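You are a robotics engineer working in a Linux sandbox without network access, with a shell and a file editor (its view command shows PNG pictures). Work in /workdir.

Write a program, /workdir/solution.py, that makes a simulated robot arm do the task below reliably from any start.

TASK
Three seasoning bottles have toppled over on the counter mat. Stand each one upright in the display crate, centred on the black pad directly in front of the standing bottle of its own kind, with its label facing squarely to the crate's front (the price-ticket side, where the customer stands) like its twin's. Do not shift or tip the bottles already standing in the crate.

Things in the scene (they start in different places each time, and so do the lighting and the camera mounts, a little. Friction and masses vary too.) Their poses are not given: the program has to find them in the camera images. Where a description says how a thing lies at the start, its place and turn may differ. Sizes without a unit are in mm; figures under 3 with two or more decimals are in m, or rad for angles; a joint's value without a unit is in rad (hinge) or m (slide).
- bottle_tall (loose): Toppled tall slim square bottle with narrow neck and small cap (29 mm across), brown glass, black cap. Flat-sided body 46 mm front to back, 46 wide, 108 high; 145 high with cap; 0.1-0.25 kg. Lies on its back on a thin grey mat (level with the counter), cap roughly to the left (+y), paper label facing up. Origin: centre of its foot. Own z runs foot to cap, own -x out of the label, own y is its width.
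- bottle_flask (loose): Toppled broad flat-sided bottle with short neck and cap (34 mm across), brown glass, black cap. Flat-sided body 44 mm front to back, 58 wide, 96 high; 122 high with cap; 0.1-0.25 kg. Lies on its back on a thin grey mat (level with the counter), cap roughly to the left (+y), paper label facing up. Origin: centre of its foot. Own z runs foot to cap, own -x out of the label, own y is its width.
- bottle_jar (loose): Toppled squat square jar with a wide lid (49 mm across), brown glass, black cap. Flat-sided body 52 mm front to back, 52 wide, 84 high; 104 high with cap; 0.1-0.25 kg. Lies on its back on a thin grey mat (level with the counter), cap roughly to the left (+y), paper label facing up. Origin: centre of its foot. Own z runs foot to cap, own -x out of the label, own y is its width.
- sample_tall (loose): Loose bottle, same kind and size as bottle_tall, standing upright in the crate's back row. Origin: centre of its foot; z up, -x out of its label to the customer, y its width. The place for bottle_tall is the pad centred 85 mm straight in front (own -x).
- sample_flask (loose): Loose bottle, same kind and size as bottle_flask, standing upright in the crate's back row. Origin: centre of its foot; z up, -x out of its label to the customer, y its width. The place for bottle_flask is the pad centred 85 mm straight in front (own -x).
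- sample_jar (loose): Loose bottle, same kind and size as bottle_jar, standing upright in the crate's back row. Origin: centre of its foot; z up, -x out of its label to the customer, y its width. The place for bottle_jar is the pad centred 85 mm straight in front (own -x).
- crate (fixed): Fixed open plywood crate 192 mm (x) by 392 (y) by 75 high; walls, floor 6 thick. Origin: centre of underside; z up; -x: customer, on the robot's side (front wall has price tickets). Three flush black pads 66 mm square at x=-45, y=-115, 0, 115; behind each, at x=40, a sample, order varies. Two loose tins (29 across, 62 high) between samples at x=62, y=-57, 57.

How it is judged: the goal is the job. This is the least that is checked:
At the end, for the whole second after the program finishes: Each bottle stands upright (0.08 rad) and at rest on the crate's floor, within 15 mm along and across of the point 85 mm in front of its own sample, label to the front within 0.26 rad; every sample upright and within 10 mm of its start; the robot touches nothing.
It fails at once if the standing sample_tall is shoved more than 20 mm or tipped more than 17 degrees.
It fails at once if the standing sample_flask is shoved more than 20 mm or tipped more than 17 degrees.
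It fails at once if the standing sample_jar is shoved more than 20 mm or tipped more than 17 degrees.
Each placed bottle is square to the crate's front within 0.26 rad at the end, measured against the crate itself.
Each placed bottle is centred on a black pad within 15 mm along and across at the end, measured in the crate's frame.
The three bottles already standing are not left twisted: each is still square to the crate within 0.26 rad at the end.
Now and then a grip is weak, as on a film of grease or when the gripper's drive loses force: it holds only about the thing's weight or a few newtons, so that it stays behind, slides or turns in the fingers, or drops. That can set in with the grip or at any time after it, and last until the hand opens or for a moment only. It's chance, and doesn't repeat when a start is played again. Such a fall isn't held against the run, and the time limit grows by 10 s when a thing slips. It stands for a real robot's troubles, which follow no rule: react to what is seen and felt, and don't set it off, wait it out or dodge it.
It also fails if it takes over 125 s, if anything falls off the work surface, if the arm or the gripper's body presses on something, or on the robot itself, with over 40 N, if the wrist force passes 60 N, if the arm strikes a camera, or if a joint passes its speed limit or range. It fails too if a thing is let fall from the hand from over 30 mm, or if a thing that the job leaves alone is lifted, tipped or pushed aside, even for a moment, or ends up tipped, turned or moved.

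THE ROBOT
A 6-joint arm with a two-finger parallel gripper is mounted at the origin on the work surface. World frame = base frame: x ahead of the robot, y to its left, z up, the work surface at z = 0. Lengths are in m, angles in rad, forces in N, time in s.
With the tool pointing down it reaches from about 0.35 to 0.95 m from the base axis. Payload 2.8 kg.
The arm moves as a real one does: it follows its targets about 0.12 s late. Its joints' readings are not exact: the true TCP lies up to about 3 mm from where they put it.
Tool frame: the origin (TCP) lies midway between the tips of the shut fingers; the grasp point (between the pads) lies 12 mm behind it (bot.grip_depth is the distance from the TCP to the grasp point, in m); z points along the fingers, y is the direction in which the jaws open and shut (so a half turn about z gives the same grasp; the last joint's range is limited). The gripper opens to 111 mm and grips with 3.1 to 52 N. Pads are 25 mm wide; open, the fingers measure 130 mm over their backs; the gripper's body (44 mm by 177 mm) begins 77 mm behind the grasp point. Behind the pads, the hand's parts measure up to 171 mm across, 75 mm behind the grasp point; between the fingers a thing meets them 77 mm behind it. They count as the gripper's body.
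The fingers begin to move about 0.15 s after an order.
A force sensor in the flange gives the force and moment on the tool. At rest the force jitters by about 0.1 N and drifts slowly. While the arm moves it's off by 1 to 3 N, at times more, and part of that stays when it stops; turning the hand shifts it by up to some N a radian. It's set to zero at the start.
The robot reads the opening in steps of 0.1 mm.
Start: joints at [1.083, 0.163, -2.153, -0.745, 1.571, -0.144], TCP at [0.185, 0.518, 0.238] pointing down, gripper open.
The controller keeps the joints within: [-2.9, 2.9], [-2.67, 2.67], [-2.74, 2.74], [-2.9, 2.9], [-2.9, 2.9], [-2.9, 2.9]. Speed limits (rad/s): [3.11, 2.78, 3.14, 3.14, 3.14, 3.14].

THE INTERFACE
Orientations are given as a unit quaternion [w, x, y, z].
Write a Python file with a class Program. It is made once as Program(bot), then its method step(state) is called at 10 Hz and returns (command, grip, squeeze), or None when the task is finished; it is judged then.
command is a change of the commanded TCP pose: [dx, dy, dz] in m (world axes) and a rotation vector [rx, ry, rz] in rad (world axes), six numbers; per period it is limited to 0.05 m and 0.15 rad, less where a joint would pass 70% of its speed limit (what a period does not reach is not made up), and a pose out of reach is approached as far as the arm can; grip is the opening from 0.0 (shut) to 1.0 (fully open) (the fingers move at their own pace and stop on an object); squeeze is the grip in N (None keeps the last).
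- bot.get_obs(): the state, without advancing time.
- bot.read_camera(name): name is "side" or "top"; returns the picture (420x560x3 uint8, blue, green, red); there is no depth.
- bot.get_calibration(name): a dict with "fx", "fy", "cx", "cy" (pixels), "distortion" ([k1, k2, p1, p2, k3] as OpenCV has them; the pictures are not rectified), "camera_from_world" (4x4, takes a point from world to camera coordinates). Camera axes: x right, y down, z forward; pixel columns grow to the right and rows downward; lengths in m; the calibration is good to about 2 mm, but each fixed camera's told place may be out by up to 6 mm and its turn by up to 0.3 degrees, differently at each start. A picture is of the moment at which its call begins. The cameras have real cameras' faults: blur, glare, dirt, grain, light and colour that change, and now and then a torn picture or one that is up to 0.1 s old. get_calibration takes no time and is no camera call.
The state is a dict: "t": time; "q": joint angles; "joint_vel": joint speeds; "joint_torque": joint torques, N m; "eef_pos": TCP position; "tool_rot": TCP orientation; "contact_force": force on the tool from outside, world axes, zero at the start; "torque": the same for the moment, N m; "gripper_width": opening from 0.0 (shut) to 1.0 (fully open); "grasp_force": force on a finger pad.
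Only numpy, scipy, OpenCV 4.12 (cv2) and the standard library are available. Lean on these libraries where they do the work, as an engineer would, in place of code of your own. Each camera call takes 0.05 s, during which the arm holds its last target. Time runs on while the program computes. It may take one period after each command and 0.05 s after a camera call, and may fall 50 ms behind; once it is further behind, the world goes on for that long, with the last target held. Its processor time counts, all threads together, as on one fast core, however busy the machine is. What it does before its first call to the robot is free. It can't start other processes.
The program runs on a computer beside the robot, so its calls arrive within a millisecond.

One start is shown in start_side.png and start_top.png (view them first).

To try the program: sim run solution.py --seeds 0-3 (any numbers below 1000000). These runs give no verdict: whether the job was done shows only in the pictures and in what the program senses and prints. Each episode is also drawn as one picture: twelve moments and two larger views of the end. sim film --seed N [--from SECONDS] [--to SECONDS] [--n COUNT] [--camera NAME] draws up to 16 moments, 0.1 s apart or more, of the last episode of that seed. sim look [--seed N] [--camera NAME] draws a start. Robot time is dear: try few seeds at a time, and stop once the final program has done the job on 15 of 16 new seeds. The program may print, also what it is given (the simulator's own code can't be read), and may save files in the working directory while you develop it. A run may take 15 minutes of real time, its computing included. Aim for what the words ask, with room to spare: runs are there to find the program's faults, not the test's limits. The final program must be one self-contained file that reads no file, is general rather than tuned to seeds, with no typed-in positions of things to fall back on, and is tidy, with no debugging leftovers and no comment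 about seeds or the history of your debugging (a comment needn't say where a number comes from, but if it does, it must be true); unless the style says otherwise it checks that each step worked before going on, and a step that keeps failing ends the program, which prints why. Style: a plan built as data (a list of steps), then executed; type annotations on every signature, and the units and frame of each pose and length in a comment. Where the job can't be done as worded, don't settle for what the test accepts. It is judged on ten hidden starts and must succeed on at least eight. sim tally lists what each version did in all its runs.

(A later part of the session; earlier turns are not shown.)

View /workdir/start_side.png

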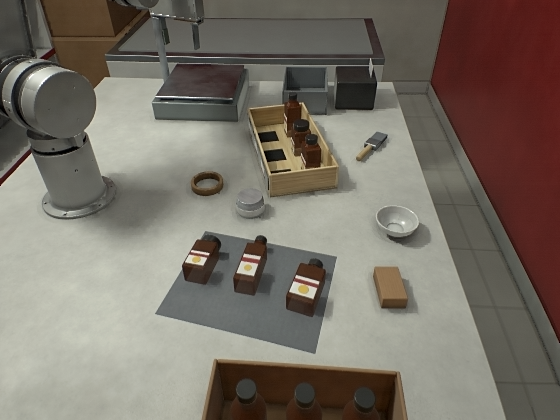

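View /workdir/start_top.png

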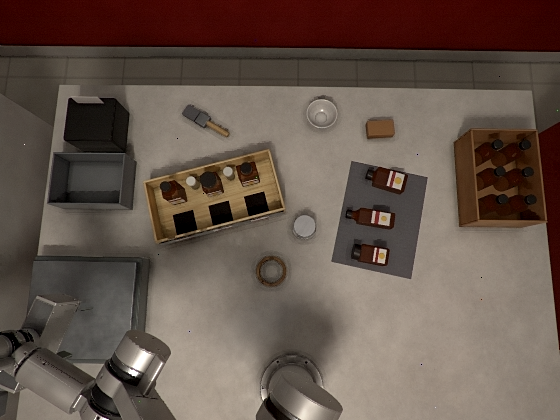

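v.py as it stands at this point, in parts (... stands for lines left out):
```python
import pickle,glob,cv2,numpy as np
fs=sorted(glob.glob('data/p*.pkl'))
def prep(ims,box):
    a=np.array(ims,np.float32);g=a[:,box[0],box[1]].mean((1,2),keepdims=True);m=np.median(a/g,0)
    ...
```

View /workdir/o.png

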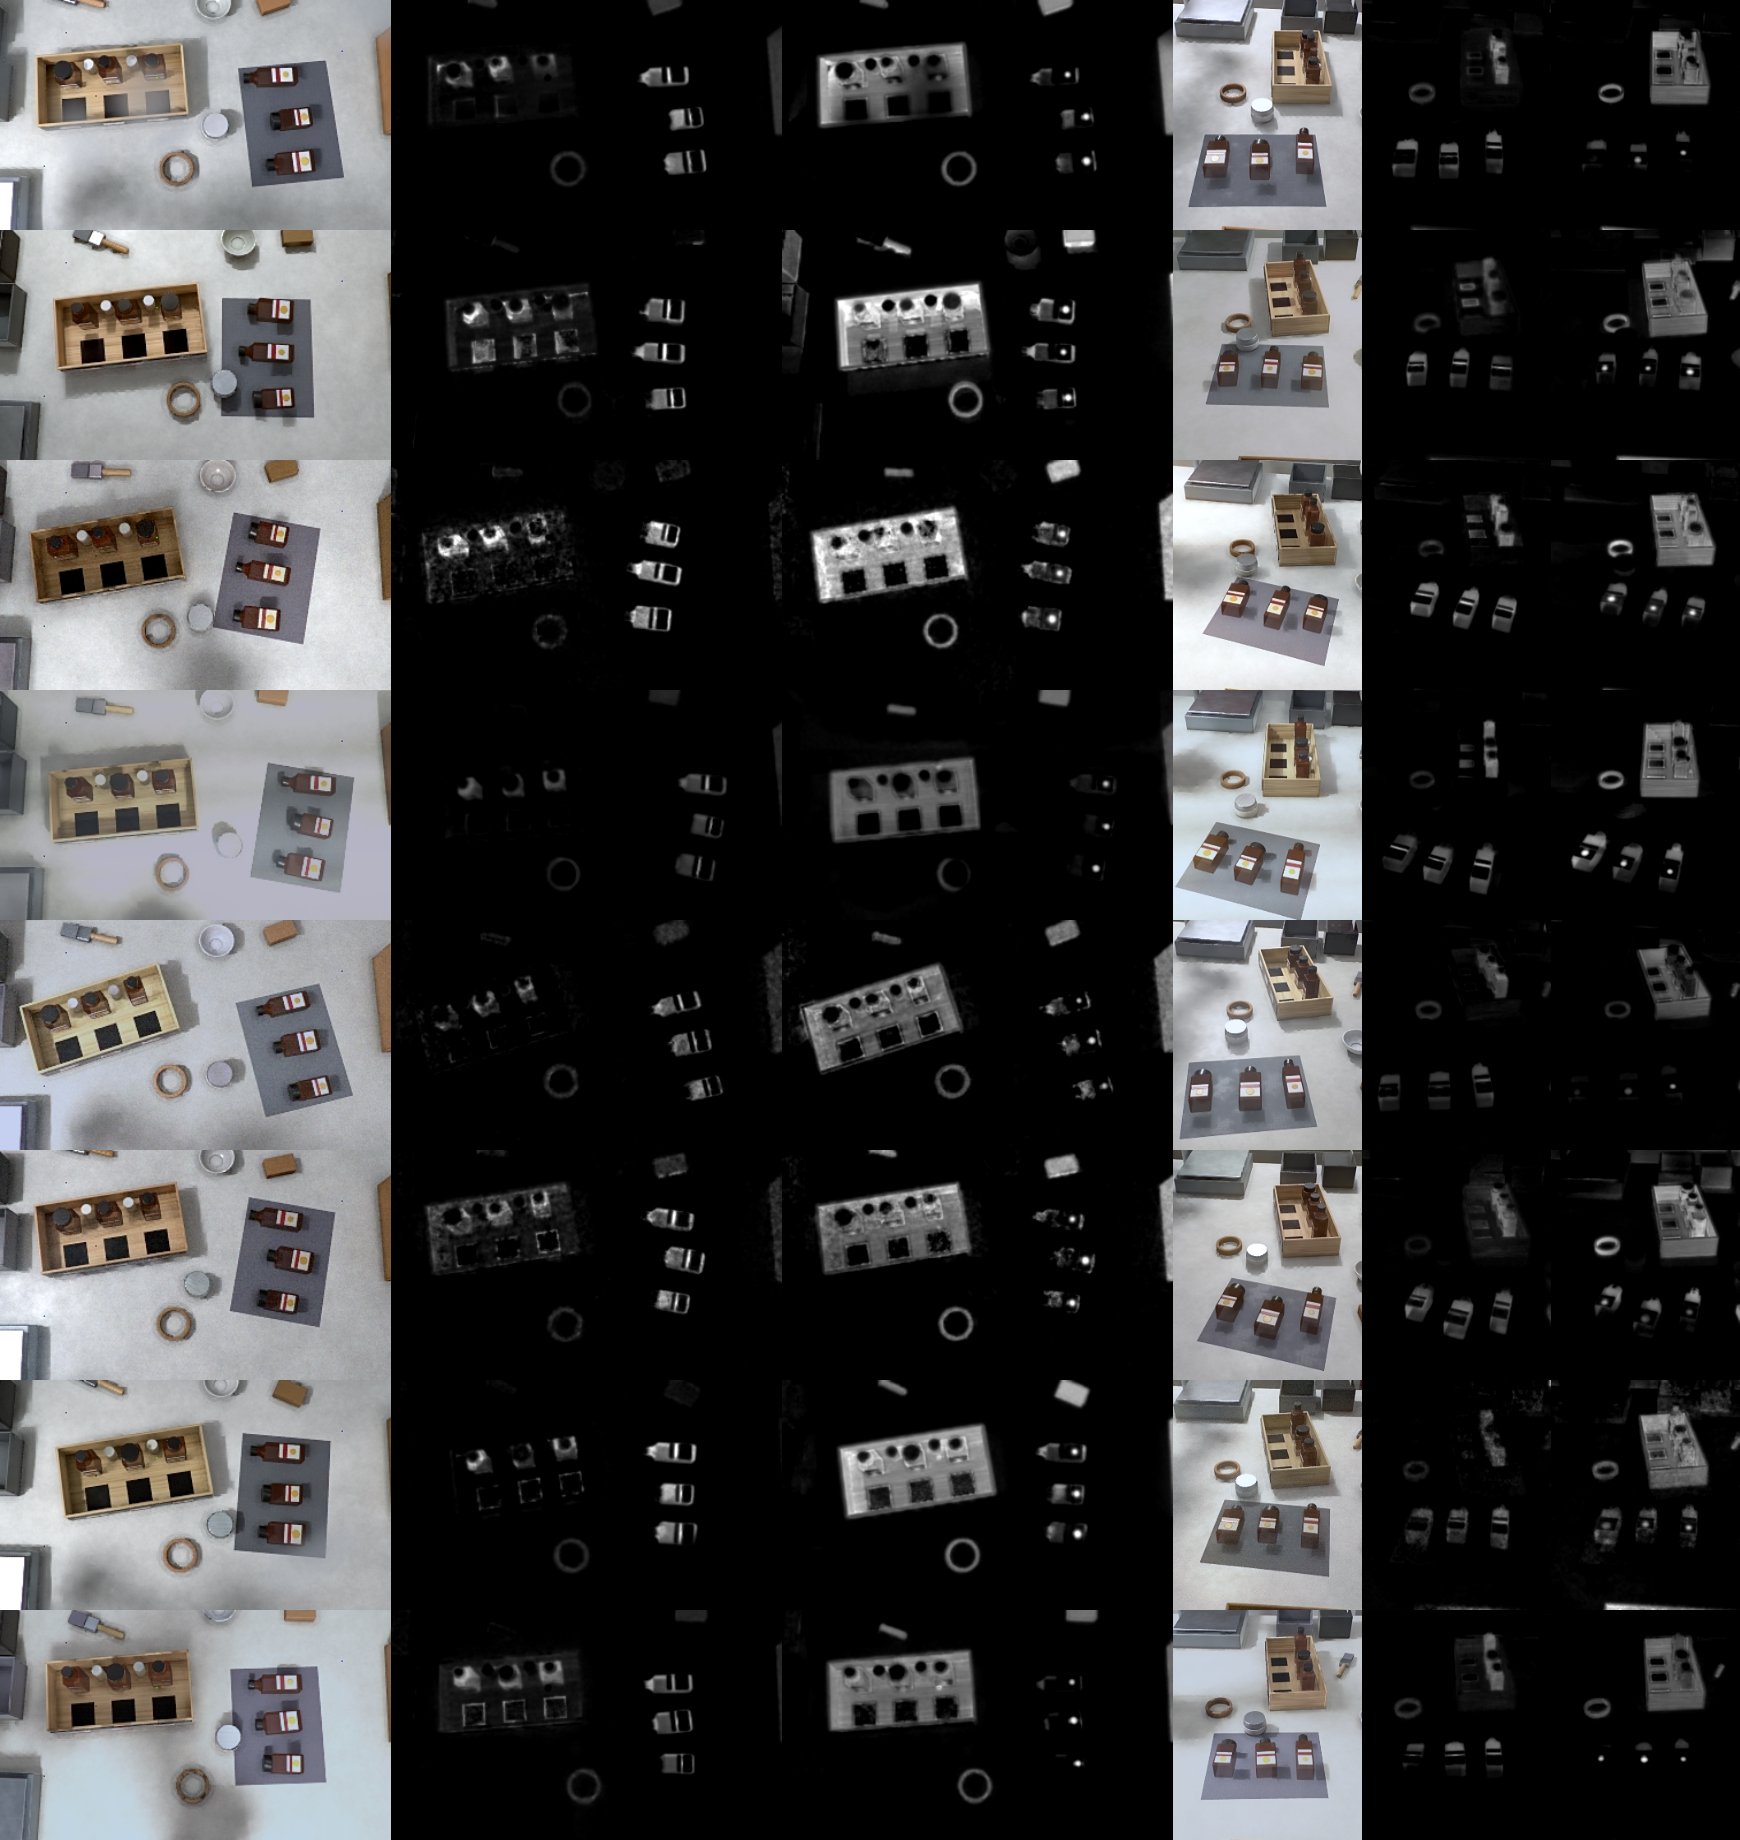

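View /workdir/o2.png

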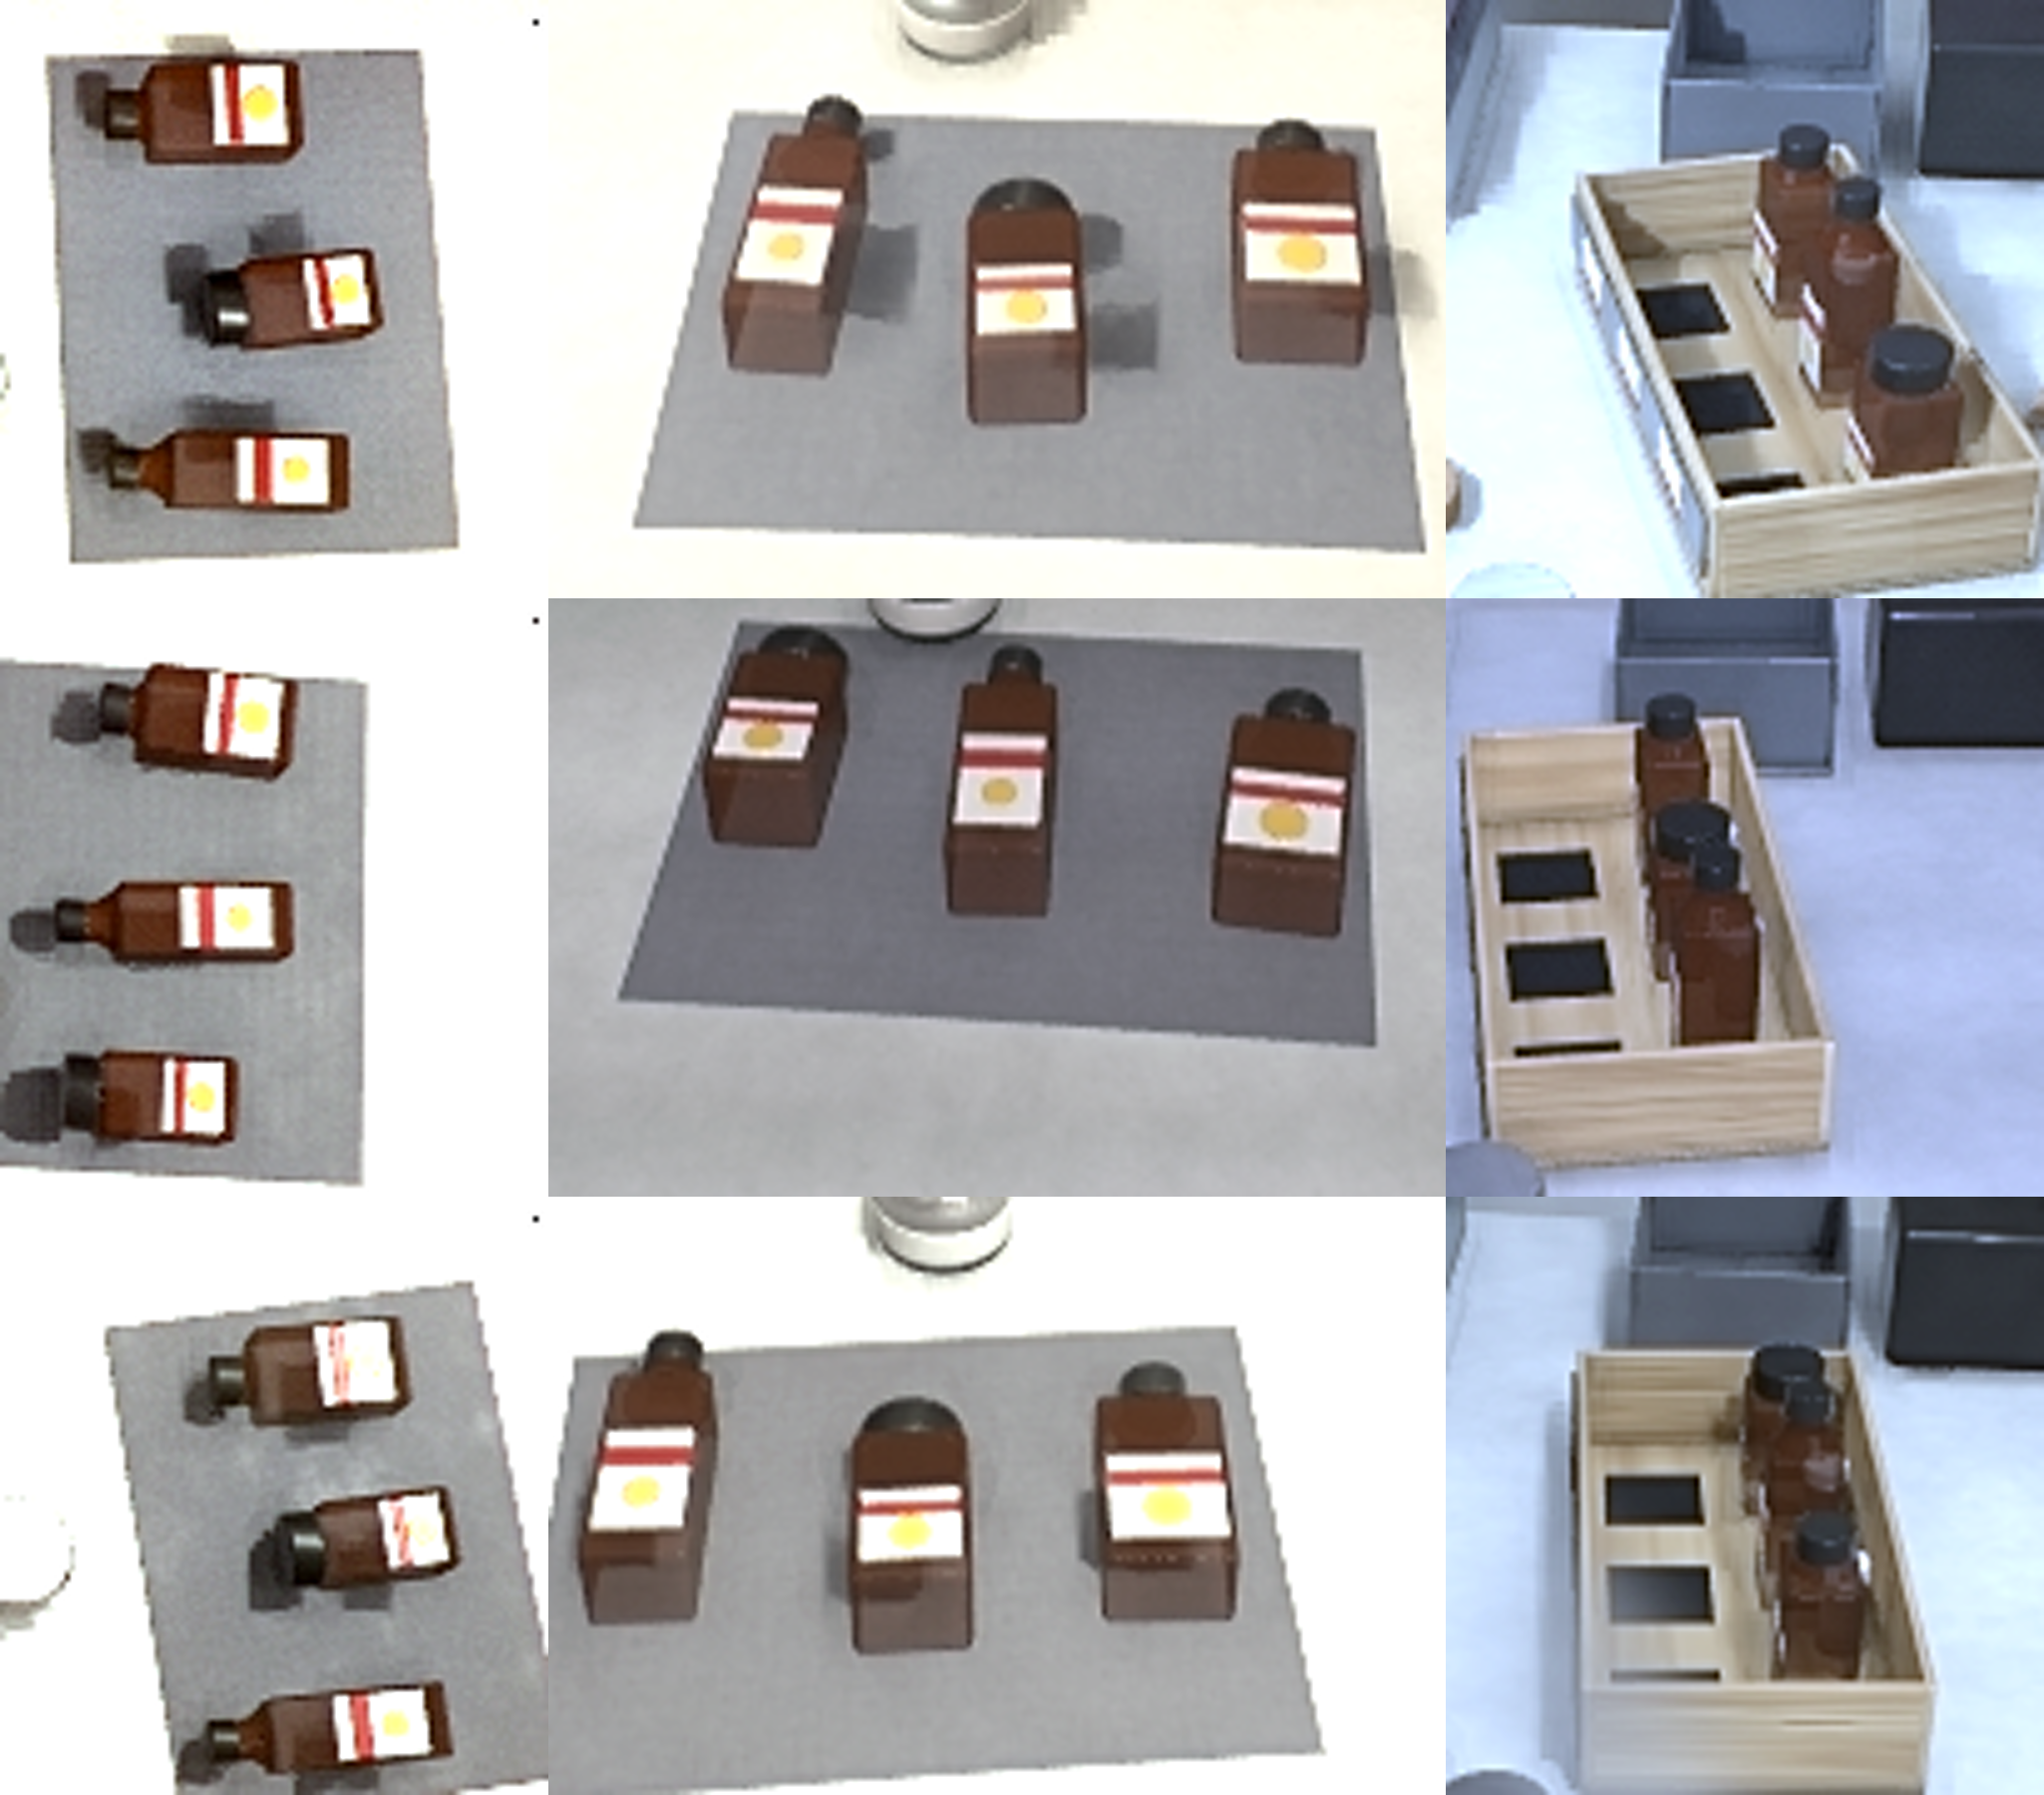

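```bash
cd /workdir; mkdir -p src; cat > src/a_head.py <<'E'
"""Stand three toppled bottles in the display crate, each in front of its twin.

Each bottle is first gripped at a slant and stood up on the mat, then gripped from above and
carried to its pad. (Doing it in one grip would swing the arm's long wrist down to the counter.)
Things are found by drawing their models and correlating the edges with both cameras' pictures.

Conventions: lengths in m, angles in rad, forces in N, times in s. A Pose is a 4x4 matrix that
takes points from a thing's own frame to the world (robot base) frame, unless its comment names
another frame. Pixels are (column, row) in the undistorted picture.
"""
from __future__ import annotations

import itertools
import math
from collections.abc import Generator, Iterator, Sequence
from dataclasses import dataclass, field, replace
from typing import Any

import cv2
import numpy as np
from scipy.optimize import linear_sum_assignment
from scipy.spatial.transform import Rotation

Array = np.ndarray
Pose = np.ndarray
Colour = tuple[int, int, int]  # blue, green, red, with the counter at WHITE_LEVEL
Command = tuple[Array, float, float]  # TCP change (m, rad; world axes), opening (0..1), squeeze (N)
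Routine = Generator[Command, None, None]


class StepFailed(Exception):
    """A step did not have the effect it should have had."""


# ------------------------------------------------------------------------------------ geometry

def shift(x: float = 0.0, y: float = 0.0, z: float = 0.0) -> Pose:
    """A translation, m."""
    pose = np.eye(4)
    pose[:3, 3] = x, y, z
    return pose


def turn(axis: str, angle: float) -> Pose:
    """A rotation about the axis 'x', 'y' or 'z', rad."""
    i, j = {"x": (1, 2), "y": (2, 0), "z": (0, 1)}[axis]
    pose = np.eye(4)
    pose[i, i] = pose[j, j] = math.cos(angle)
    pose[j, i], pose[i, j] = math.sin(angle), -math.sin(angle)
    return pose


def apply(pose: Pose, points: Array) -> Array:
    """Points (m, own frame) in the frame that the pose leads to."""
    return points @ pose[:3, :3].T + pose[:3, 3]


def yawed(pose: Pose, angle: float, pivot: Array) -> Pose:
    """The pose turned by angle (rad) about the vertical through pivot (m, world)."""
    return shift(*pivot) @ turn("z", angle) @ shift(*-pivot) @ pose


def difference(start: Pose, end: Pose) -> Array:
    """Translation (m) and rotation vector (rad) from start to end, in world axes."""
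    rotation = Rotation.from_matrix(end[:3, :3] @ start[:3, :3].T)
    return np.r_[end[:3, 3] - start[:3, 3], rotation.as_rotvec()]


def block(low: Sequence[float], high: Sequence[float]) -> Array:
    """The eight corners of an axis-aligned box, m."""
    return np.array(list(itertools.product(*zip(low, high))))


def ring(radius: float, *heights: float) -> Array:
    """Points on circles about the z axis, m."""
    angles = np.linspace(0, 2 * np.pi, 16, endpoint=False)
    return np.array([(radius * np.cos(a), radius * np.sin(a), z) for z in heights for a in angles])


# -------------------------------------------------------------------------------------- things

@dataclass(frozen=True)
class Kind:
    """A kind of bottle, in m. Own frame: origin at the foot, z to the cap, -x out of the label."""
    name: str
    depth: float
    width: float
    body: float  # height of the flat-sided body
    height: float  # with the cap
    cap_width: float
    cap_height: float
    label: tuple[float, float]  # lower and upper edge

    @property
    def centre(self) -> Array:
        """The middle of the body, m, own frame."""
        return np.array([0.0, 0.0, self.body / 2])

    @property
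    def corners(self) -> Array:
        """Corners of the box round body and cap, m, own frame."""
        return block((-self.depth / 2, -self.width / 2, 0), (self.depth / 2, self.width / 2, self.height))


# Shortest first: the hand then always passes above the bottles that it has already placed.
KINDS = (Kind("jar", 0.052, 0.052, 0.084, 0.104, 0.049, 0.018, (0.008, 0.046)),
         Kind("flask", 0.044, 0.058, 0.096, 0.122, 0.034, 0.017, (0.008, 0.055)),
         Kind("tall", 0.046, 0.046, 0.108, 0.145, 0.029, 0.017, (0.011, 0.067)))

# The crate, in m. Own frame: origin in the middle of the underside, z up, -x to the customer.
CRATE_HALF_X, CRATE_HALF_Y, CRATE_HEIGHT, CRATE_WALL = 0.096, 0.196, 0.075, 0.006
PAD_X, PAD_HALF, SAMPLE_X = -0.045, 0.033, 0.040
SLOTS_Y = (-0.115, 0.0, 0.115)
TIN_X, TINS_Y, TIN_RADIUS, TIN_HEIGHT = 0.062, (-0.057, 0.057), 0.0145, 0.062
CRATE_WALLS = [  # (inward normal, corners)
    (np.array([-s, 0.0, 0.0]), block((s * CRATE_HALF_X, -CRATE_HALF_Y, 0),
                                     (s * (CRATE_HALF_X - CRATE_WALL), CRATE_HALF_Y, CRATE_HEIGHT)))
    for s in (-1, 1)] + [
    (np.array([0.0, -s, 0.0]), block((-CRATE_HALF_X, s * CRATE_HALF_Y, 0),
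                                     (CRATE_HALF_X, s * (CRATE_HALF_Y - CRATE_WALL), CRATE_HEIGHT)))
    for s in (-1, 1)]

# The ways a bottle can rest, as rotations of its own frame. Lying, the cap points to +y.
UPRIGHT = np.eye(4)
ON_BACK = turn("x", -np.pi / 2) @ turn("z", np.pi / 2)
RESTS = [UPRIGHT] + [ON_BACK @ turn("z", k * np.pi / 2) for k in range(4)]


@dataclass(frozen=True, eq=False)
class Bottle:
    kind: Kind
    pose: Pose

    @property
    def centre(self) -> Array:
        """The middle of the body, m, world."""
        return apply(self.pose, self.kind.centre)

    @property
    def upright(self) -> bool:
        return bool(self.pose[2, 2] > 0.9)


@dataclass(frozen=True, eq=False)
class Crate:
    pose: Pose
    order: tuple[Kind, ...] = ()  # the samples' kinds, slot by slot; empty while unknown

    @property
    def centre(self) -> Array:
        """The middle of the underside, m, world."""
        return self.pose[:3, 3]

    @property
    def samples(self) -> list[Bottle]:
        return [Bottle(kind, self.pose @ shift(SAMPLE_X, y, CRATE_WALL))
                for kind, y in zip(self.order, SLOTS_Y)]

    def place_for(self, kind: Kind) -> Pose:
        """Where the bottle of that kind has to stand."""
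        return self.pose @ shift(PAD_X, SLOTS_Y[self.order.index(kind)], CRATE_WALL)

    def holds(self, point: Array) -> bool:
        """Whether the point (m, world) is within the crate's outline."""
        x, y, _ = apply(np.linalg.inv(self.pose), point)
        return bool(abs(x) < CRATE_HALF_X and abs(y) < CRATE_HALF_Y)


Thing = Bottle | Crate


def resting(kind: Kind, rotation: Pose, spot: Array, crate: Crate | None) -> Bottle:
    """A bottle, so rotated, on the counter or the crate's floor with its centre over spot (m, world)."""
    floor = CRATE_WALL if crate is not None and crate.holds(spot) else 0.0
    x, y, _ = spot - apply(rotation, kind.centre)
    return Bottle(kind, shift(x, y, floor - apply(rotation, kind.corners)[:, 2].min()) @ rotation)


E
cat > src/b_vision.py <<'E'
# -------------------------------------------------------------------------------------- vision

WHITE_LEVEL = 170  # pictures are balanced so that the counter has this level in every channel
GLASS, CAP, PAPER, STRIPE, SEAL = (26, 34, 66), (30, 30, 30), (185, 188, 190), (60, 50, 140), (75, 160, 190)
WOOD, WOOD_RIM, WOOD_SHADE, PAD, TIN = (75, 120, 150), (90, 140, 172), (55, 92, 120), (20, 20, 20), (175, 175, 175)
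REACH = (0.25, 0.90)  # m from the base axis: the part of the counter that is searched
OVERSAMPLING = 4
CAMERA_SLACK = 6  # pixels by which a camera's calibration can be out
GOOD_MATCH = 0.5  # edge correlation from which a thing counts as seen

Patch = tuple[Array, Colour]  # a convex solid or face: its corners (m, world) and its colour


class Camera:
    """A fixed camera, with a pixel offset that is trimmed against the arm as the job goes on."""

    def __init__(self, name: str, calibration: dict[str, Any]) -> None:
        self.name = name
        self.matrix = np.array([[calibration["fx"], 0, calibration["cx"]],
                                [0, calibration["fy"], calibration["cy"]], [0, 0, 1]])
        self.distortion = np.asarray(calibration["distortion"], float)
        self.from_world = np.asarray(calibration["camera_from_world"], float)
        self.position = np.linalg.inv(self.from_world)[:3, 3]  # m, world
        self.offset = np.zeros(2)  # pixels

    def project(self, points: Array) -> Array:
        """Pixels of points (m, world)."""
        rays = apply(self.from_world, points) @ self.matrix.T
        return rays[..., :2] / rays[..., 2:] + self.offset

    def locate(self, pixels: Array, height: float) -> Array:
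        """The points (m, world) at that height (m) which are seen at the pixels."""
        rays = np.c_[pixels - self.offset, np.ones(len(pixels))] @ np.linalg.inv(self.matrix).T
        rays = rays @ self.from_world[:3, :3]
        return self.position + rays * (height - self.position[2]) / rays[:, 2:]


def colour_channels(picture: Array) -> Array:
    """Log brightness, redness and yellowness of a balanced picture."""
    mix = np.array([[0.33, 0.33, 0.33], [0.0, -2.0, 2.0], [-1.2, 1.2, 0.0]])
    return cv2.transform(cv2.log(picture.astype(np.float32) + 0.15 * WHITE_LEVEL), mix)


def edge_field(picture: Array) -> Array:
    """Gradients of the colour channels, softly limited so that faint edges count too."""
    channels = cv2.GaussianBlur(colour_channels(picture), (5, 5), 0.8)
    across, down = (cv2.Sobel(channels, cv2.CV_32F, dx, 1 - dx, scale=1 / 8) for dx in (1, 0))
    gain = 1 / cv2.sqrt(across * across + down * down + 0.12 ** 2)
    return np.dstack([across * gain, down * gain])


class View:
    """What a camera sees at one moment: several frames merged, undistorted and white-balanced."""

    def __init__(self, camera: Camera, frames: Sequence[Array], robot: Sequence[Array]) -> None:
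        """robot: the corners (m, world) of the robot's convex parts, which hide what is behind."""
        self.camera = camera
        rows, columns = frames[0].shape[:2]
        grid = np.mgrid[0:columns:6, 0:rows:6].reshape(2, -1).T
        counter = grid[within_reach(camera.locate(grid, 0.0))]
        balanced = []
        for frame in frames:
            colours = frame[counter[:, 1], counter[:, 0]].astype(np.float32)
            brightness = colours.sum(axis=1)
            white = np.median(colours[brightness >= np.median(brightness)], axis=0)
            balanced.append(frame * (WHITE_LEVEL / np.maximum(white, 1)))
        merged = np.sort(balanced, axis=0)[len(frames) // 2]  # the median drops torn frames
        self.picture = cv2.undistort(merged, camera.matrix, camera.distortion)
        self.edges = edge_field(self.picture)
        self.clear = np.ones((rows, columns), np.uint8)
        for part in robot:
            fill(self.clear, camera.project(part), 0)


def within_reach(points: Array) -> Array:
    """Which points (m, world) lie in the searched area ahead of the robot."""
    radius = np.hypot(points[:, 0], points[:, 1])
    return (radius > REACH[0]) & (radius < REACH[1]) & (points[:, 0] > 0.6 * radius)


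def fill(canvas: Array, pixels: Array, colour: Colour | int) -> None:
    """Paint the convex hull of the pixels."""
    cv2.fillConvexPoly(canvas, cv2.convexHull(np.round(pixels * 16).astype(np.int32)), colour, shift=4)


def crop(picture: Array, corner: Array, size: Array) -> Array:
    """A window (pixels) of the picture, zero where it runs over the border."""
    rows, columns = (np.arange(corner[i], corner[i] + size[i]) for i in (1, 0))
    window = picture.take(rows, axis=0, mode="clip").take(columns, axis=1, mode="clip")
    window[(rows < 0) | (rows >= picture.shape[0])] = 0
    window[:, (columns < 0) | (columns >= picture.shape[1])] = 0
    return window


def bottle_model(kind: Kind) -> tuple[list[Patch], list[Patch]]:
    """The bottle's solids from foot to cap, and the faces of its label; m, own frame."""
    x, y, bevel = kind.depth / 2, kind.width / 2, 0.003
    body = np.vstack([block((-x, bevel - y, 0), (x, y - bevel, kind.body)),
                      block((bevel - x, -y, 0), (x - bevel, y, kind.body))])
    collar = kind.height - kind.cap_height
    neck = np.vstack([ring(min(x, y) - bevel, kind.body), ring(0.42 * kind.cap_width, collar)])
    solids = [(body, GLASS), (neck, GLASS), (ring(kind.cap_width / 2, collar, kind.height), CAP)]
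    low, high = kind.label
    span, edge = high - low, 0.42 * kind.width
    seal = apply(shift(-x, 0, low + 0.36 * span) @ turn("y", np.pi / 2), ring(0.16 * kind.width, 0))
    label = [(block((-x, -edge, low), (-x, edge, high)), PAPER),
             (block((-x, -edge, low + 0.64 * span), (-x, edge, low + 0.84 * span)), STRIPE), (seal, SEAL)]
    return solids, label


MODELS = {kind: bottle_model(kind) for kind in KINDS}


def bottle_patches(bottle: Bottle, eye: Array) -> list[Patch]:
    """The bottle's patches, far to near as seen from eye (m, world)."""
    solids, label = MODELS[bottle.kind]
    x, _, z = apply(np.linalg.inv(bottle.pose), eye)
    patches = (solids if z > bottle.kind.body else solids[::-1]) + (label if x < -bottle.kind.depth / 2 else [])
    return [(apply(bottle.pose, points), colour) for points, colour in patches]


def crate_patches(crate: Crate, eye: Array) -> tuple[list[Patch], list[Patch]]:
    """The crate's patches that lie behind and in front of the bottles in it, seen from eye (m, world)."""
    own_eye = apply(np.linalg.inv(crate.pose), eye)
    behind = [(block((-CRATE_HALF_X, -CRATE_HALF_Y, CRATE_WALL), (CRATE_HALF_X, CRATE_HALF_Y, CRATE_WALL)), WOOD)]
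    behind += [(block((PAD_X - PAD_HALF, y - PAD_HALF, CRATE_WALL), (PAD_X + PAD_HALF, y + PAD_HALF, CRATE_WALL)), PAD)
               for y in SLOTS_Y]
    in_front: list[Patch] = []
    for inward, corners in CRATE_WALLS:
        layer = behind if inward @ (own_eye - corners[0]) > 0 else in_front
        layer += [(corners, WOOD_SHADE), (corners[corners[:, 2] > 0], WOOD_RIM)]
    behind += [(ring(TIN_RADIUS, CRATE_WALL, CRATE_WALL + TIN_HEIGHT) + (TIN_X, y, 0), TIN) for y in TINS_Y]
    return tuple([(apply(crate.pose, points), colour) for points, colour in layer] for layer in (behind, in_front))


def scene_patches(things: Sequence[Thing], eye: Array) -> list[tuple[Thing, list[Patch]]]:
    """The things' patches in painting order, seen from eye (m, world), each with its owner."""
    def distance(thing: Thing) -> float:
        return float(np.hypot(*(thing.centre - eye)[:2]))

    crate = next((thing for thing in things if isinstance(thing, Crate)), None)
    bottles = [(thing, thing) for thing in things if isinstance(thing, Bottle)]
    bottles += [(crate, sample) for sample in crate.samples] if crate else []
    inside, outside = [], []
    for owner, bottle in sorted(bottles, key=lambda pair: -distance(pair[1])):
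        layer = inside if crate and crate.holds(bottle.centre) else outside
        layer.append((owner, bottle_patches(bottle, eye)))
    if crate is None:
        return outside
    behind, in_front = crate_patches(crate, eye)
    return [(crate, behind), *inside, (crate, in_front), *outside]


@dataclass(frozen=True)
class Match:
    """How a drawn thing agrees with one view."""
    score: float  # edge correlation, up to 1
    error: Array  # pixels from where the thing is drawn to where it is seen
    share: float  # how much of it is in sight, 0..1


def match(view: View, thing: Thing, others: Sequence[Thing], slack: int) -> Match:
    """Draw the thing among the others and slide it over the view by up to slack pixels."""
    layers = [(owner is thing, view.camera.project(points), colour)
              for owner, patches in scene_patches([thing, *others], view.camera.position)
              for points, colour in patches]
    outline = np.vstack([pixels for own, pixels, _ in layers if own])
    corner = np.floor(outline.min(axis=0)).astype(int) - 5
    size = np.ceil(outline.max(axis=0)).astype(int) + 6 - corner
    surround = crop(view.picture, corner - 6, size + 12)
    backdrop = np.median(np.vstack([surround[0], surround[-1], surround[:, 0], surround[:, -1]]), axis=0)
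    canvas = np.empty((*size[::-1] * OVERSAMPLING, 4), np.uint8)  # colour, and whose pixel it is
    cv2.rectangle(canvas, (0, 0), size * OVERSAMPLING, (*backdrop.tolist(), 0), cv2.FILLED)
    whole = np.zeros(size[::-1], np.uint8)
    for own, pixels, colour in layers:
        fill(canvas, (pixels - corner + 0.5) * OVERSAMPLING - 0.5, (*colour, 255 * own))
        if own:
            fill(whole, pixels - corner, 1)
    drawing = cv2.resize(canvas, size, interpolation=cv2.INTER_AREA)
    shown, clear = (drawing[..., 3] > 0).astype(np.uint8), crop(view.clear, corner, size)
    share = float((shown & clear & whole).sum() / whole.sum())
    if share < 0.2:
        return Match(0.0, np.zeros(2), 0.0)
    mask = (cv2.dilate(shown, np.ones((3, 3), np.uint8)) & clear).astype(np.float32)
    template = edge_field(drawing[..., :3]) * mask[..., None]
    window = crop(view.edges, corner - slack, size + 2 * slack)
    energy = cv2.matchTemplate(np.einsum("ijk,ijk->ij", window, window), mask, cv2.TM_CCORR)
    scores = cv2.matchTemplate(window, template, cv2.TM_CCORR) / np.sqrt(energy * np.sum(template ** 2) + 1)
    _, best, _, (column, row) = cv2.minMaxLoc(scores)
    return Match(best, np.array([peak(scores[row], column), peak(scores[:, column], row)]) - slack, share)


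def peak(values: Array, index: int) -> float:
    """The maximum at index, refined to a fraction of a sample by a parabola."""
    if not 0 < index < len(values) - 1:
        return float(index)
    before, at, after = values[index - 1:index + 2]
    return index + float((after - before) / (2 * (2 * at - before - after) + 1e-9))


@dataclass(frozen=True)
class Fit:
    thing: Thing
    score: float  # edge correlation over all views


def align(views: Sequence[View], thing: Thing, others: Sequence[Thing], slack: int = CAMERA_SLACK) -> Fit:
    """Move the thing level with the counter to where the views, taken together, show it."""
    matches = [match(view, thing, others, slack) for view in views]
    weights = np.array([m.share for m in matches])
    if not weights.any():
        return Fit(thing, 0.0)
    rows, errors = [], []
    for view, m in zip(views, matches):
        pixels = view.camera.project(thing.centre + 0.001 * np.array([[0, 0, 0], [1, 0, 0], [0, 1, 0]]))
        trust = m.share * max(m.score, 0.01) ** 2
        rows.append(trust * (pixels[1:] - pixels[0]).T / 0.001)
        errors.append(trust * m.error)
    x, y = np.linalg.lstsq(np.vstack(rows), np.concatenate(errors), rcond=None)[0]
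    score = float(np.average([m.score for m in matches], weights=weights))
    return Fit(replace(thing, pose=shift(x, y) @ thing.pose), score)


def refine(views: Sequence[View], thing: Thing, others: Sequence[Thing], step: float = 0.06) -> Fit:
    """Improve a thing's place and yaw, trying yaws step (rad) apart."""
    for _ in range(5):
        fits = [align(views, replace(thing, pose=yawed(thing.pose, k * step, thing.centre)), others)
                for k in (-1, 0, 1)]
        scores = np.array([fit.score for fit in fits])
        best = int(scores.argmax())
        thing = fits[best].thing
        if best == 1:
            break
    angle = (peak(scores, best) - best) * step
    return align(views, replace(thing, pose=yawed(thing.pose, angle, thing.centre)), others)


def best_of(fits: Sequence[Fit]) -> Fit:
    return max(fits, key=lambda fit: fit.score)


def hot_spots(view: View, strength: Array, spread: float, height: float, count: int) -> list[Array]:
    """The strongest blobs (spread in pixels) of a map, as points (m, world) at that height (m)."""
    smooth = cv2.GaussianBlur(strength, (0, 0), spread)
    side = int(5 * spread) | 1
    rows, columns = np.nonzero((smooth == cv2.dilate(smooth, np.ones((side, side), np.uint8))) & (smooth > 0))
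    order = np.argsort(-smooth[rows, columns])
    points = view.camera.locate(np.c_[columns, rows][order], height)
    return list(points[within_reach(points)][:count])


def glass_spots(top: View, known: Sequence[Thing], count: int) -> list[Array]:
    """Places (m, world) where the top view shows brown glass that no known bottle accounts for."""
    _, red, yellow = cv2.split(cv2.GaussianBlur(colour_channels(top.picture), (0, 0), 1.0))
    strength = np.clip(red - 1.2 * np.abs(yellow) - 0.05, 0, 0.3) * top.clear
    for thing in known:
        for bottle in thing.samples if isinstance(thing, Crate) else [thing]:
            fill(strength, top.camera.project(apply(bottle.pose, bottle.kind.corners)), 0)
    return hot_spots(top, strength, 5.0, 0.03, count)


def find_crate(views: Sequence[View]) -> Crate:
    """Find the crate, its front to the robot, and tell which sample stands in which slot."""
    top = views[0]
    wood = np.clip(colour_channels(top.picture)[..., 2] - 0.1, 0, 0.2) * top.clear
    rough = best_of([align([top], Crate(shift(x, y) @ turn("z", yaw)), [], 20)
                     for x, y, _ in hot_spots(top, wood, 22.0, CRATE_HEIGHT / 2, 3)
                     for yaw in np.arange(-0.7, 0.71, 0.1)] or [Fit(Crate(np.eye(4)), 0.0)])
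    pose = refine(views, rough.thing, [], 0.03).thing.pose
    order = max(itertools.permutations(KINDS), key=lambda kinds: order_score(views, Crate(pose, kinds)))
    fit = refine(views, Crate(pose, order), [], 0.02)
    if fit.score < GOOD_MATCH:
        raise StepFailed(f"the crate is not to be seen (best match {fit.score:.2f})")
    return fit.thing


def order_score(views: Sequence[View], crate: Crate) -> float:
    """How well the crate's samples, each matched by itself, agree with the views."""
    total = 0.0
    for view in views:
        error = match(view, crate, [], CAMERA_SLACK).error
        x, y, _ = view.camera.locate((view.camera.project(crate.centre) + error)[None], 0.0)[0] - crate.centre
        seen = replace(crate, pose=shift(x, y) @ crate.pose)
        samples = seen.samples
        for sample in samples:
            total += match(view, sample, [Crate(seen.pose), *(s for s in samples if s is not sample)], 1).score
    return total


def find_toppled(views: Sequence[View], crate: Crate) -> list[Bottle]:
    """Find the three bottles that lie on their backs, caps roughly to the left."""
    def fit_at(kind: Kind, spot: Array) -> Fit:
        rough = best_of([align(views[:1], resting(kind, turn("z", yaw) @ ON_BACK, spot, None), [], 14)
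                         for yaw in np.arange(-0.8, 0.81, 0.2)])
        return refine(views, rough.thing, []) if rough.score > 0.6 * GOOD_MATCH else rough

    found: list[list[Fit]] = []
    for spot in glass_spots(views[0], [crate], 12):
        taken = [best_of(fits).thing.centre for fits in found]
        if not crate.holds(spot) and all(np.linalg.norm(spot - centre) > 0.06 for centre in taken):
            fits = [fit_at(kind, spot) for kind in KINDS]
            found += [fits] if best_of(fits).score >= GOOD_MATCH else []
        if len(found) == len(KINDS):
            places, kinds = linear_sum_assignment([[fit.score for fit in fits] for fits in found], maximize=True)
            return [found[place][kind].thing for place, kind in zip(places, kinds)]
    raise StepFailed(f"only {len(found)} of the toppled bottles are to be seen")


E
cat src/a_head.py src/b_vision.py > vis.py
cat > tv.py <<'E'
import pickle,glob,time,sys,cv2,numpy as np
cv2.setNumThreads(1)
import vis as S
from vis import *
def draw(v,things,box,f):
    im=cv2.resize(np.clip(v.picture[box],0,255).astype(np.uint8),None,fx=f,fy=f,interpolation=2)
    for o,ps in scene_patches(things,v.camera.position):
        for p,c in ps:
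            if c in(GLASS,CAP,PAPER,PAD,WOOD_RIM):
                px=(v.camera.project(p)-[box[1].start,box[0].start]+.5)*f-.5
                cv2.polylines(im,[cv2.convexHull(np.round(px).astype(np.int32))],True,(0,255,0),1)
    return im
if __name__=='__main__':
  out=[];res=[]
  for k,f in enumerate(sorted(glob.glob('data/p*.pkl'))):
    d=pickle.load(open(f,'rb'));t=time.process_time()
    V=[View(Camera(n,d['cal'][n]),d['img'][n][:3],[]) for n in('top','side')];t1=time.process_time()
    try:
        c=find_crate(V);t2=time.process_time();B=find_toppled(V,c);t3=time.process_time()
    except StepFailed as e: print(k,e);continue
    os_=sorted([order_score(V,Crate(c.pose,o)) for o in itertools.permutations(KINDS)])[::-1]
    print(k,f'{t1-t:.2f} {t2-t1:.2f} {t3-t2:.2f}',c.centre[:2].round(3),round(math.atan2(c.pose[1,0],c.pose[0,0]),2),[o.name for o in c.order],np.round(os_[:2],2),[(round(m.score,2),m.error.round(1).tolist()) for m in[match(v,c,[],6) for v in V]])
    for b in B:
        alt=[round(refine(V,resting(k2,shift(*-b.pose[:3,3])@b.pose,b.centre,None),[]).score,2) for k2 in KINDS if k2!=b.kind]
        print('    ',b.kind.name,b.centre[:2].round(3),[round(math.atan2(-p[0,2],p[1,2]),3) for p in [b.pose]+[refine([v],b,[]).thing.pose for v in V]],[(round(m.score,2),m.error.round(1).tolist()) for m in[match(v,b,[],6) for v in V]],alt)
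    out.append(np.hstack([draw(V[0],[c,*B],np.s_[130:290,130:440],3),draw(V[1],[c,*B],np.s_[80:320,160:360],2)]));res.append((f,c,B))
  cv2.imwrite('o.png',np.vstack(out[:4]));pickle.dump(res,open('fits.pkl','wb'))
E
export OMP_NUM_THREADS=1 OPENBLAS_NUM_THREADS=1; python3 tv.py
```

View /workdir/o.png

```text
0 the crate is not to be seen (best match 0.33)
1 0.12 1.10 1.00 [0.537 0.219] 0.24 ['jar', 'flask', 'tall'] [2.77 2.11] [(0.52, [-0.4, 0.2]), (0.48, [0.2, 1.0])]
     flask [ 0.637 -0.255] [-0.266, -0.267, -0.266] [(0.83, [0.4, 0.1]), (0.82, [0.1, -0.4])] [0.64, 0.5]
     jar [ 0.517 -0.26 ] [-0.177, -0.183, -0.17] [(0.82, [0.4, 0.3]), (0.78, [0.3, -0.4])] [0.5, 0.52]
     tall [ 0.408 -0.211] [-0.203, -0.209, -0.199] [(0.83, [0.3, 0.5]), (0.83, [0.4, -0.2])] [0.46, 0.5]
2 0.11 0.82 0.98 [0.607 0.231] 0.11 ['jar', 'tall', 'flask'] [3.09 2.66] [(0.54, [0.1, -1.1]), (0.57, [-0.8, -0.1])]
     flask [ 0.436 -0.209] [-0.192, -0.19, -0.184] [(0.8, [0.3, -0.1]), (0.8, [-0.0, -0.3])] [0.65, 0.54]
     jar [ 0.559 -0.218] [-0.124, -0.133, -0.123] [(0.76, [0.4, -0.4]), (0.78, [-0.3, -0.4])] [0.5, 0.52]
     tall [ 0.674 -0.216] [-0.165, -0.163, -0.168] [(0.84, [0.6, -0.6]), (0.78, [-0.5, -0.7])] [0.47, 0.51]
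3 the crate is not to be seen (best match 0.31)
4 the crate is not to be seen (best match 0.37)
5 0.11 0.94 1.04 [0.572 0.2  ] 0.15 ['jar', 'flask', 'tall'] [3.36 2.66] [(0.56, [0.3, -0.7]), (0.56, [-0.7, -0.6])]
     jar [ 0.393 -0.194] [0.077, 0.063, 0.08] [(0.79, [0.5, -0.6]), (0.82, [-0.4, -0.7])] [0.54, 0.51]
     tall [ 0.515 -0.181] [-0.041, -0.045, -0.04] [(0.84, [0.7, -0.6]), (0.86, [-0.4, -0.7])] [0.49, 0.5]
     flask [ 0.634 -0.189] [-0.068, -0.058, -0.066] [(0.81, [0.7, -0.5]), (0.83, [-0.4, -0.7])] [0.62, 0.53]
6 0.11 0.82 1.13 [0.621 0.232] 0.3 ['jar', 'tall', 'flask'] [4.44 3.45] [(0.63, [-0.6, -0.4]), (0.62, [-0.5, 1.2])]
     flask [ 0.662 -0.213] [0.052, 0.051, 0.051] [(0.79, [-0.7, -0.4]), (0.83, [-0.2, 0.5])] [0.62, 0.48]
     jar [ 0.541 -0.266] [0.13, 0.137, 0.124] [(0.78, [-0.7, -0.3]), (0.84, [-0.2, 0.5])] [0.51, 0.48]
     tall [ 0.432 -0.232] [-0.005, -0.008, -0.003] [(0.78, [-0.5, -0.4]), (0.85, [-0.2, 0.4])] [0.5, 0.49]
7 0.14 0.75 0.90 [0.59  0.233] 0.19 ['jar', 'tall', 'flask'] [3.86 3.15] [(0.69, [0.2, 0.6]), (0.6, [1.0, -0.7])]
     flask [ 0.428 -0.176] [-0.099, -0.102, -0.099] [(0.84, [1.0, 0.8]), (0.84, [0.7, -0.9])] [0.62, 0.48]
     jar [ 0.658 -0.208] [-0.199, -0.197, -0.195] [(0.81, [1.0, 0.5]), (0.86, [0.4, -0.8])] [0.56, 0.52]
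     tall [ 0.551 -0.198] [-0.187, -0.186, -0.19] [(0.85, [1.1, 0.5]), (0.86, [0.5, -1.0])] [0.48, 0.5]
8 the crate is not to be seen (best match 0.34)
9 the crate is not to be seen (best match 0.40)
10 0.11 0.85 1.00 [0.583 0.261] 0.3 ['tall', 'flask', 'jar'] [3.42 2.57] [(0.51, [-0.2, -3.0]), (0.58, [-1.6, -0.2])]
     tall [ 0.62  -0.254] [0.203, 0.209, 0.204] [(0.86, [-0.1, -2.2]), (0.86, [-1.4, -0.0])] [0.46, 0.51]
     jar [ 0.385 -0.308] [0.194, 0.183, 0.206] [(0.82, [-0.6, -1.9]), (0.76, [-1.8, 0.1])] [0.47, 0.54]
     flask [ 0.509 -0.282] [0.152, 0.15, 0.157] [(0.85, [-0.3, -1.9]), (0.81, [-1.6, -0.0])] [0.6, 0.45]
11 the crate is not to be seen (best match 0.38)
12 0.11 0.95 1.11 [0.626 0.239] 0.15 ['tall', 'flask', 'jar'] [2.63 2.18] [(0.57, [-0.1, -1.4]), (0.52, [-1.8, 0.1])]
     flask [ 0.538 -0.258] [-0.211, -0.221, -0.21] [(0.85, [0.0, -1.6]), (0.79, [-1.5, -0.2])] [0.65, 0.47]
     jar [ 0.423 -0.218] [-0.197, -0.207, -0.193] [(0.82, [0.0, -1.5]), (0.78, [-1.4, -0.3])] [0.49, 0.5]
     tall [ 0.653 -0.228] [-0.186, -0.177, -0.188] [(0.86, [0.1, -1.7]), (0.83, [-1.4, -0.1])] [0.47, 0.49]
13 0.13 0.78 0.97 [0.613 0.22 ] 0.32 ['jar', 'tall', 'flask'] [3.34 2.48] [(0.53, [-1.4, -0.2]), (0.56, [-0.2, 2.0])]
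     tall [ 0.414 -0.166] [-0.188, -0.192, -0.182] [(0.86, [-1.4, -0.1]), (0.86, [-0.2, 1.5])] [0.48, 0.52]
     flask [ 0.524 -0.221] [-0.282, -0.274, -0.278] [(0.81, [-1.6, -0.2]), (0.85, [-0.2, 1.4])] [0.68, 0.5]
     jar [ 0.637 -0.236] [-0.274, -0.275, -0.273] [(0.78, [-1.8, -0.1]), (0.87, [-0.1, 1.1])] [0.53, 0.5]
14 0.11 0.68 0.85 [0.603 0.227] 0.09 ['flask', 'tall', 'jar'] [3.3 2.5] [(0.52, [-0.7, -0.6]), (0.62, [-0.3, 0.7])]
     tall [ 0.379 -0.259] [0.107, 0.112, 0.107] [(0.8, [-0.2, -0.4]), (0.87, [-0.2, 0.1])] [0.46, 0.48]
     jar [ 0.498 -0.28 ] [0.137, 0.151, 0.133] [(0.72, [-0.4, -0.5]), (0.86, [-0.2, 0.1])] [0.48, 0.48]
     flask [ 0.607 -0.247] [0.102, 0.118, 0.099] [(0.78, [-0.4, -0.4]), (0.83, [-0.2, 0.3])] [0.61, 0.45]
15 the crate is not to be seen (best match 0.37)
16 0.11 0.72 0.69 [0.58 0.19] 0.18 ['flask', 'jar', 'tall'] [3.39 2.84] [(0.61, [-0.6, 0.3]), (0.6, [0.3, 1.2])]
     flask [ 0.423 -0.216] [-0.058, -0.067, -0.046] [(0.84, [-0.8, 0.3]), (0.71, [0.3, 1.6])] [0.61, 0.45]
     jar [ 0.529 -0.215] [-0.033, -0.039, -0.035] [(0.85, [-0.8, 0.5]), (0.76, [0.5, 1.4])] [0.52, 0.49]
     tall [ 0.647 -0.212] [-0.062, -0.057, -0.067] [(0.88, [-0.9, 0.8]), (0.85, [0.6, 1.1])] [0.46, 0.51]
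17 the crate is not to be seen (best match 0.39)
18 the crate is not to be seen (best match 0.37)
19 the crate is not to be seen (best match 0.40)
```

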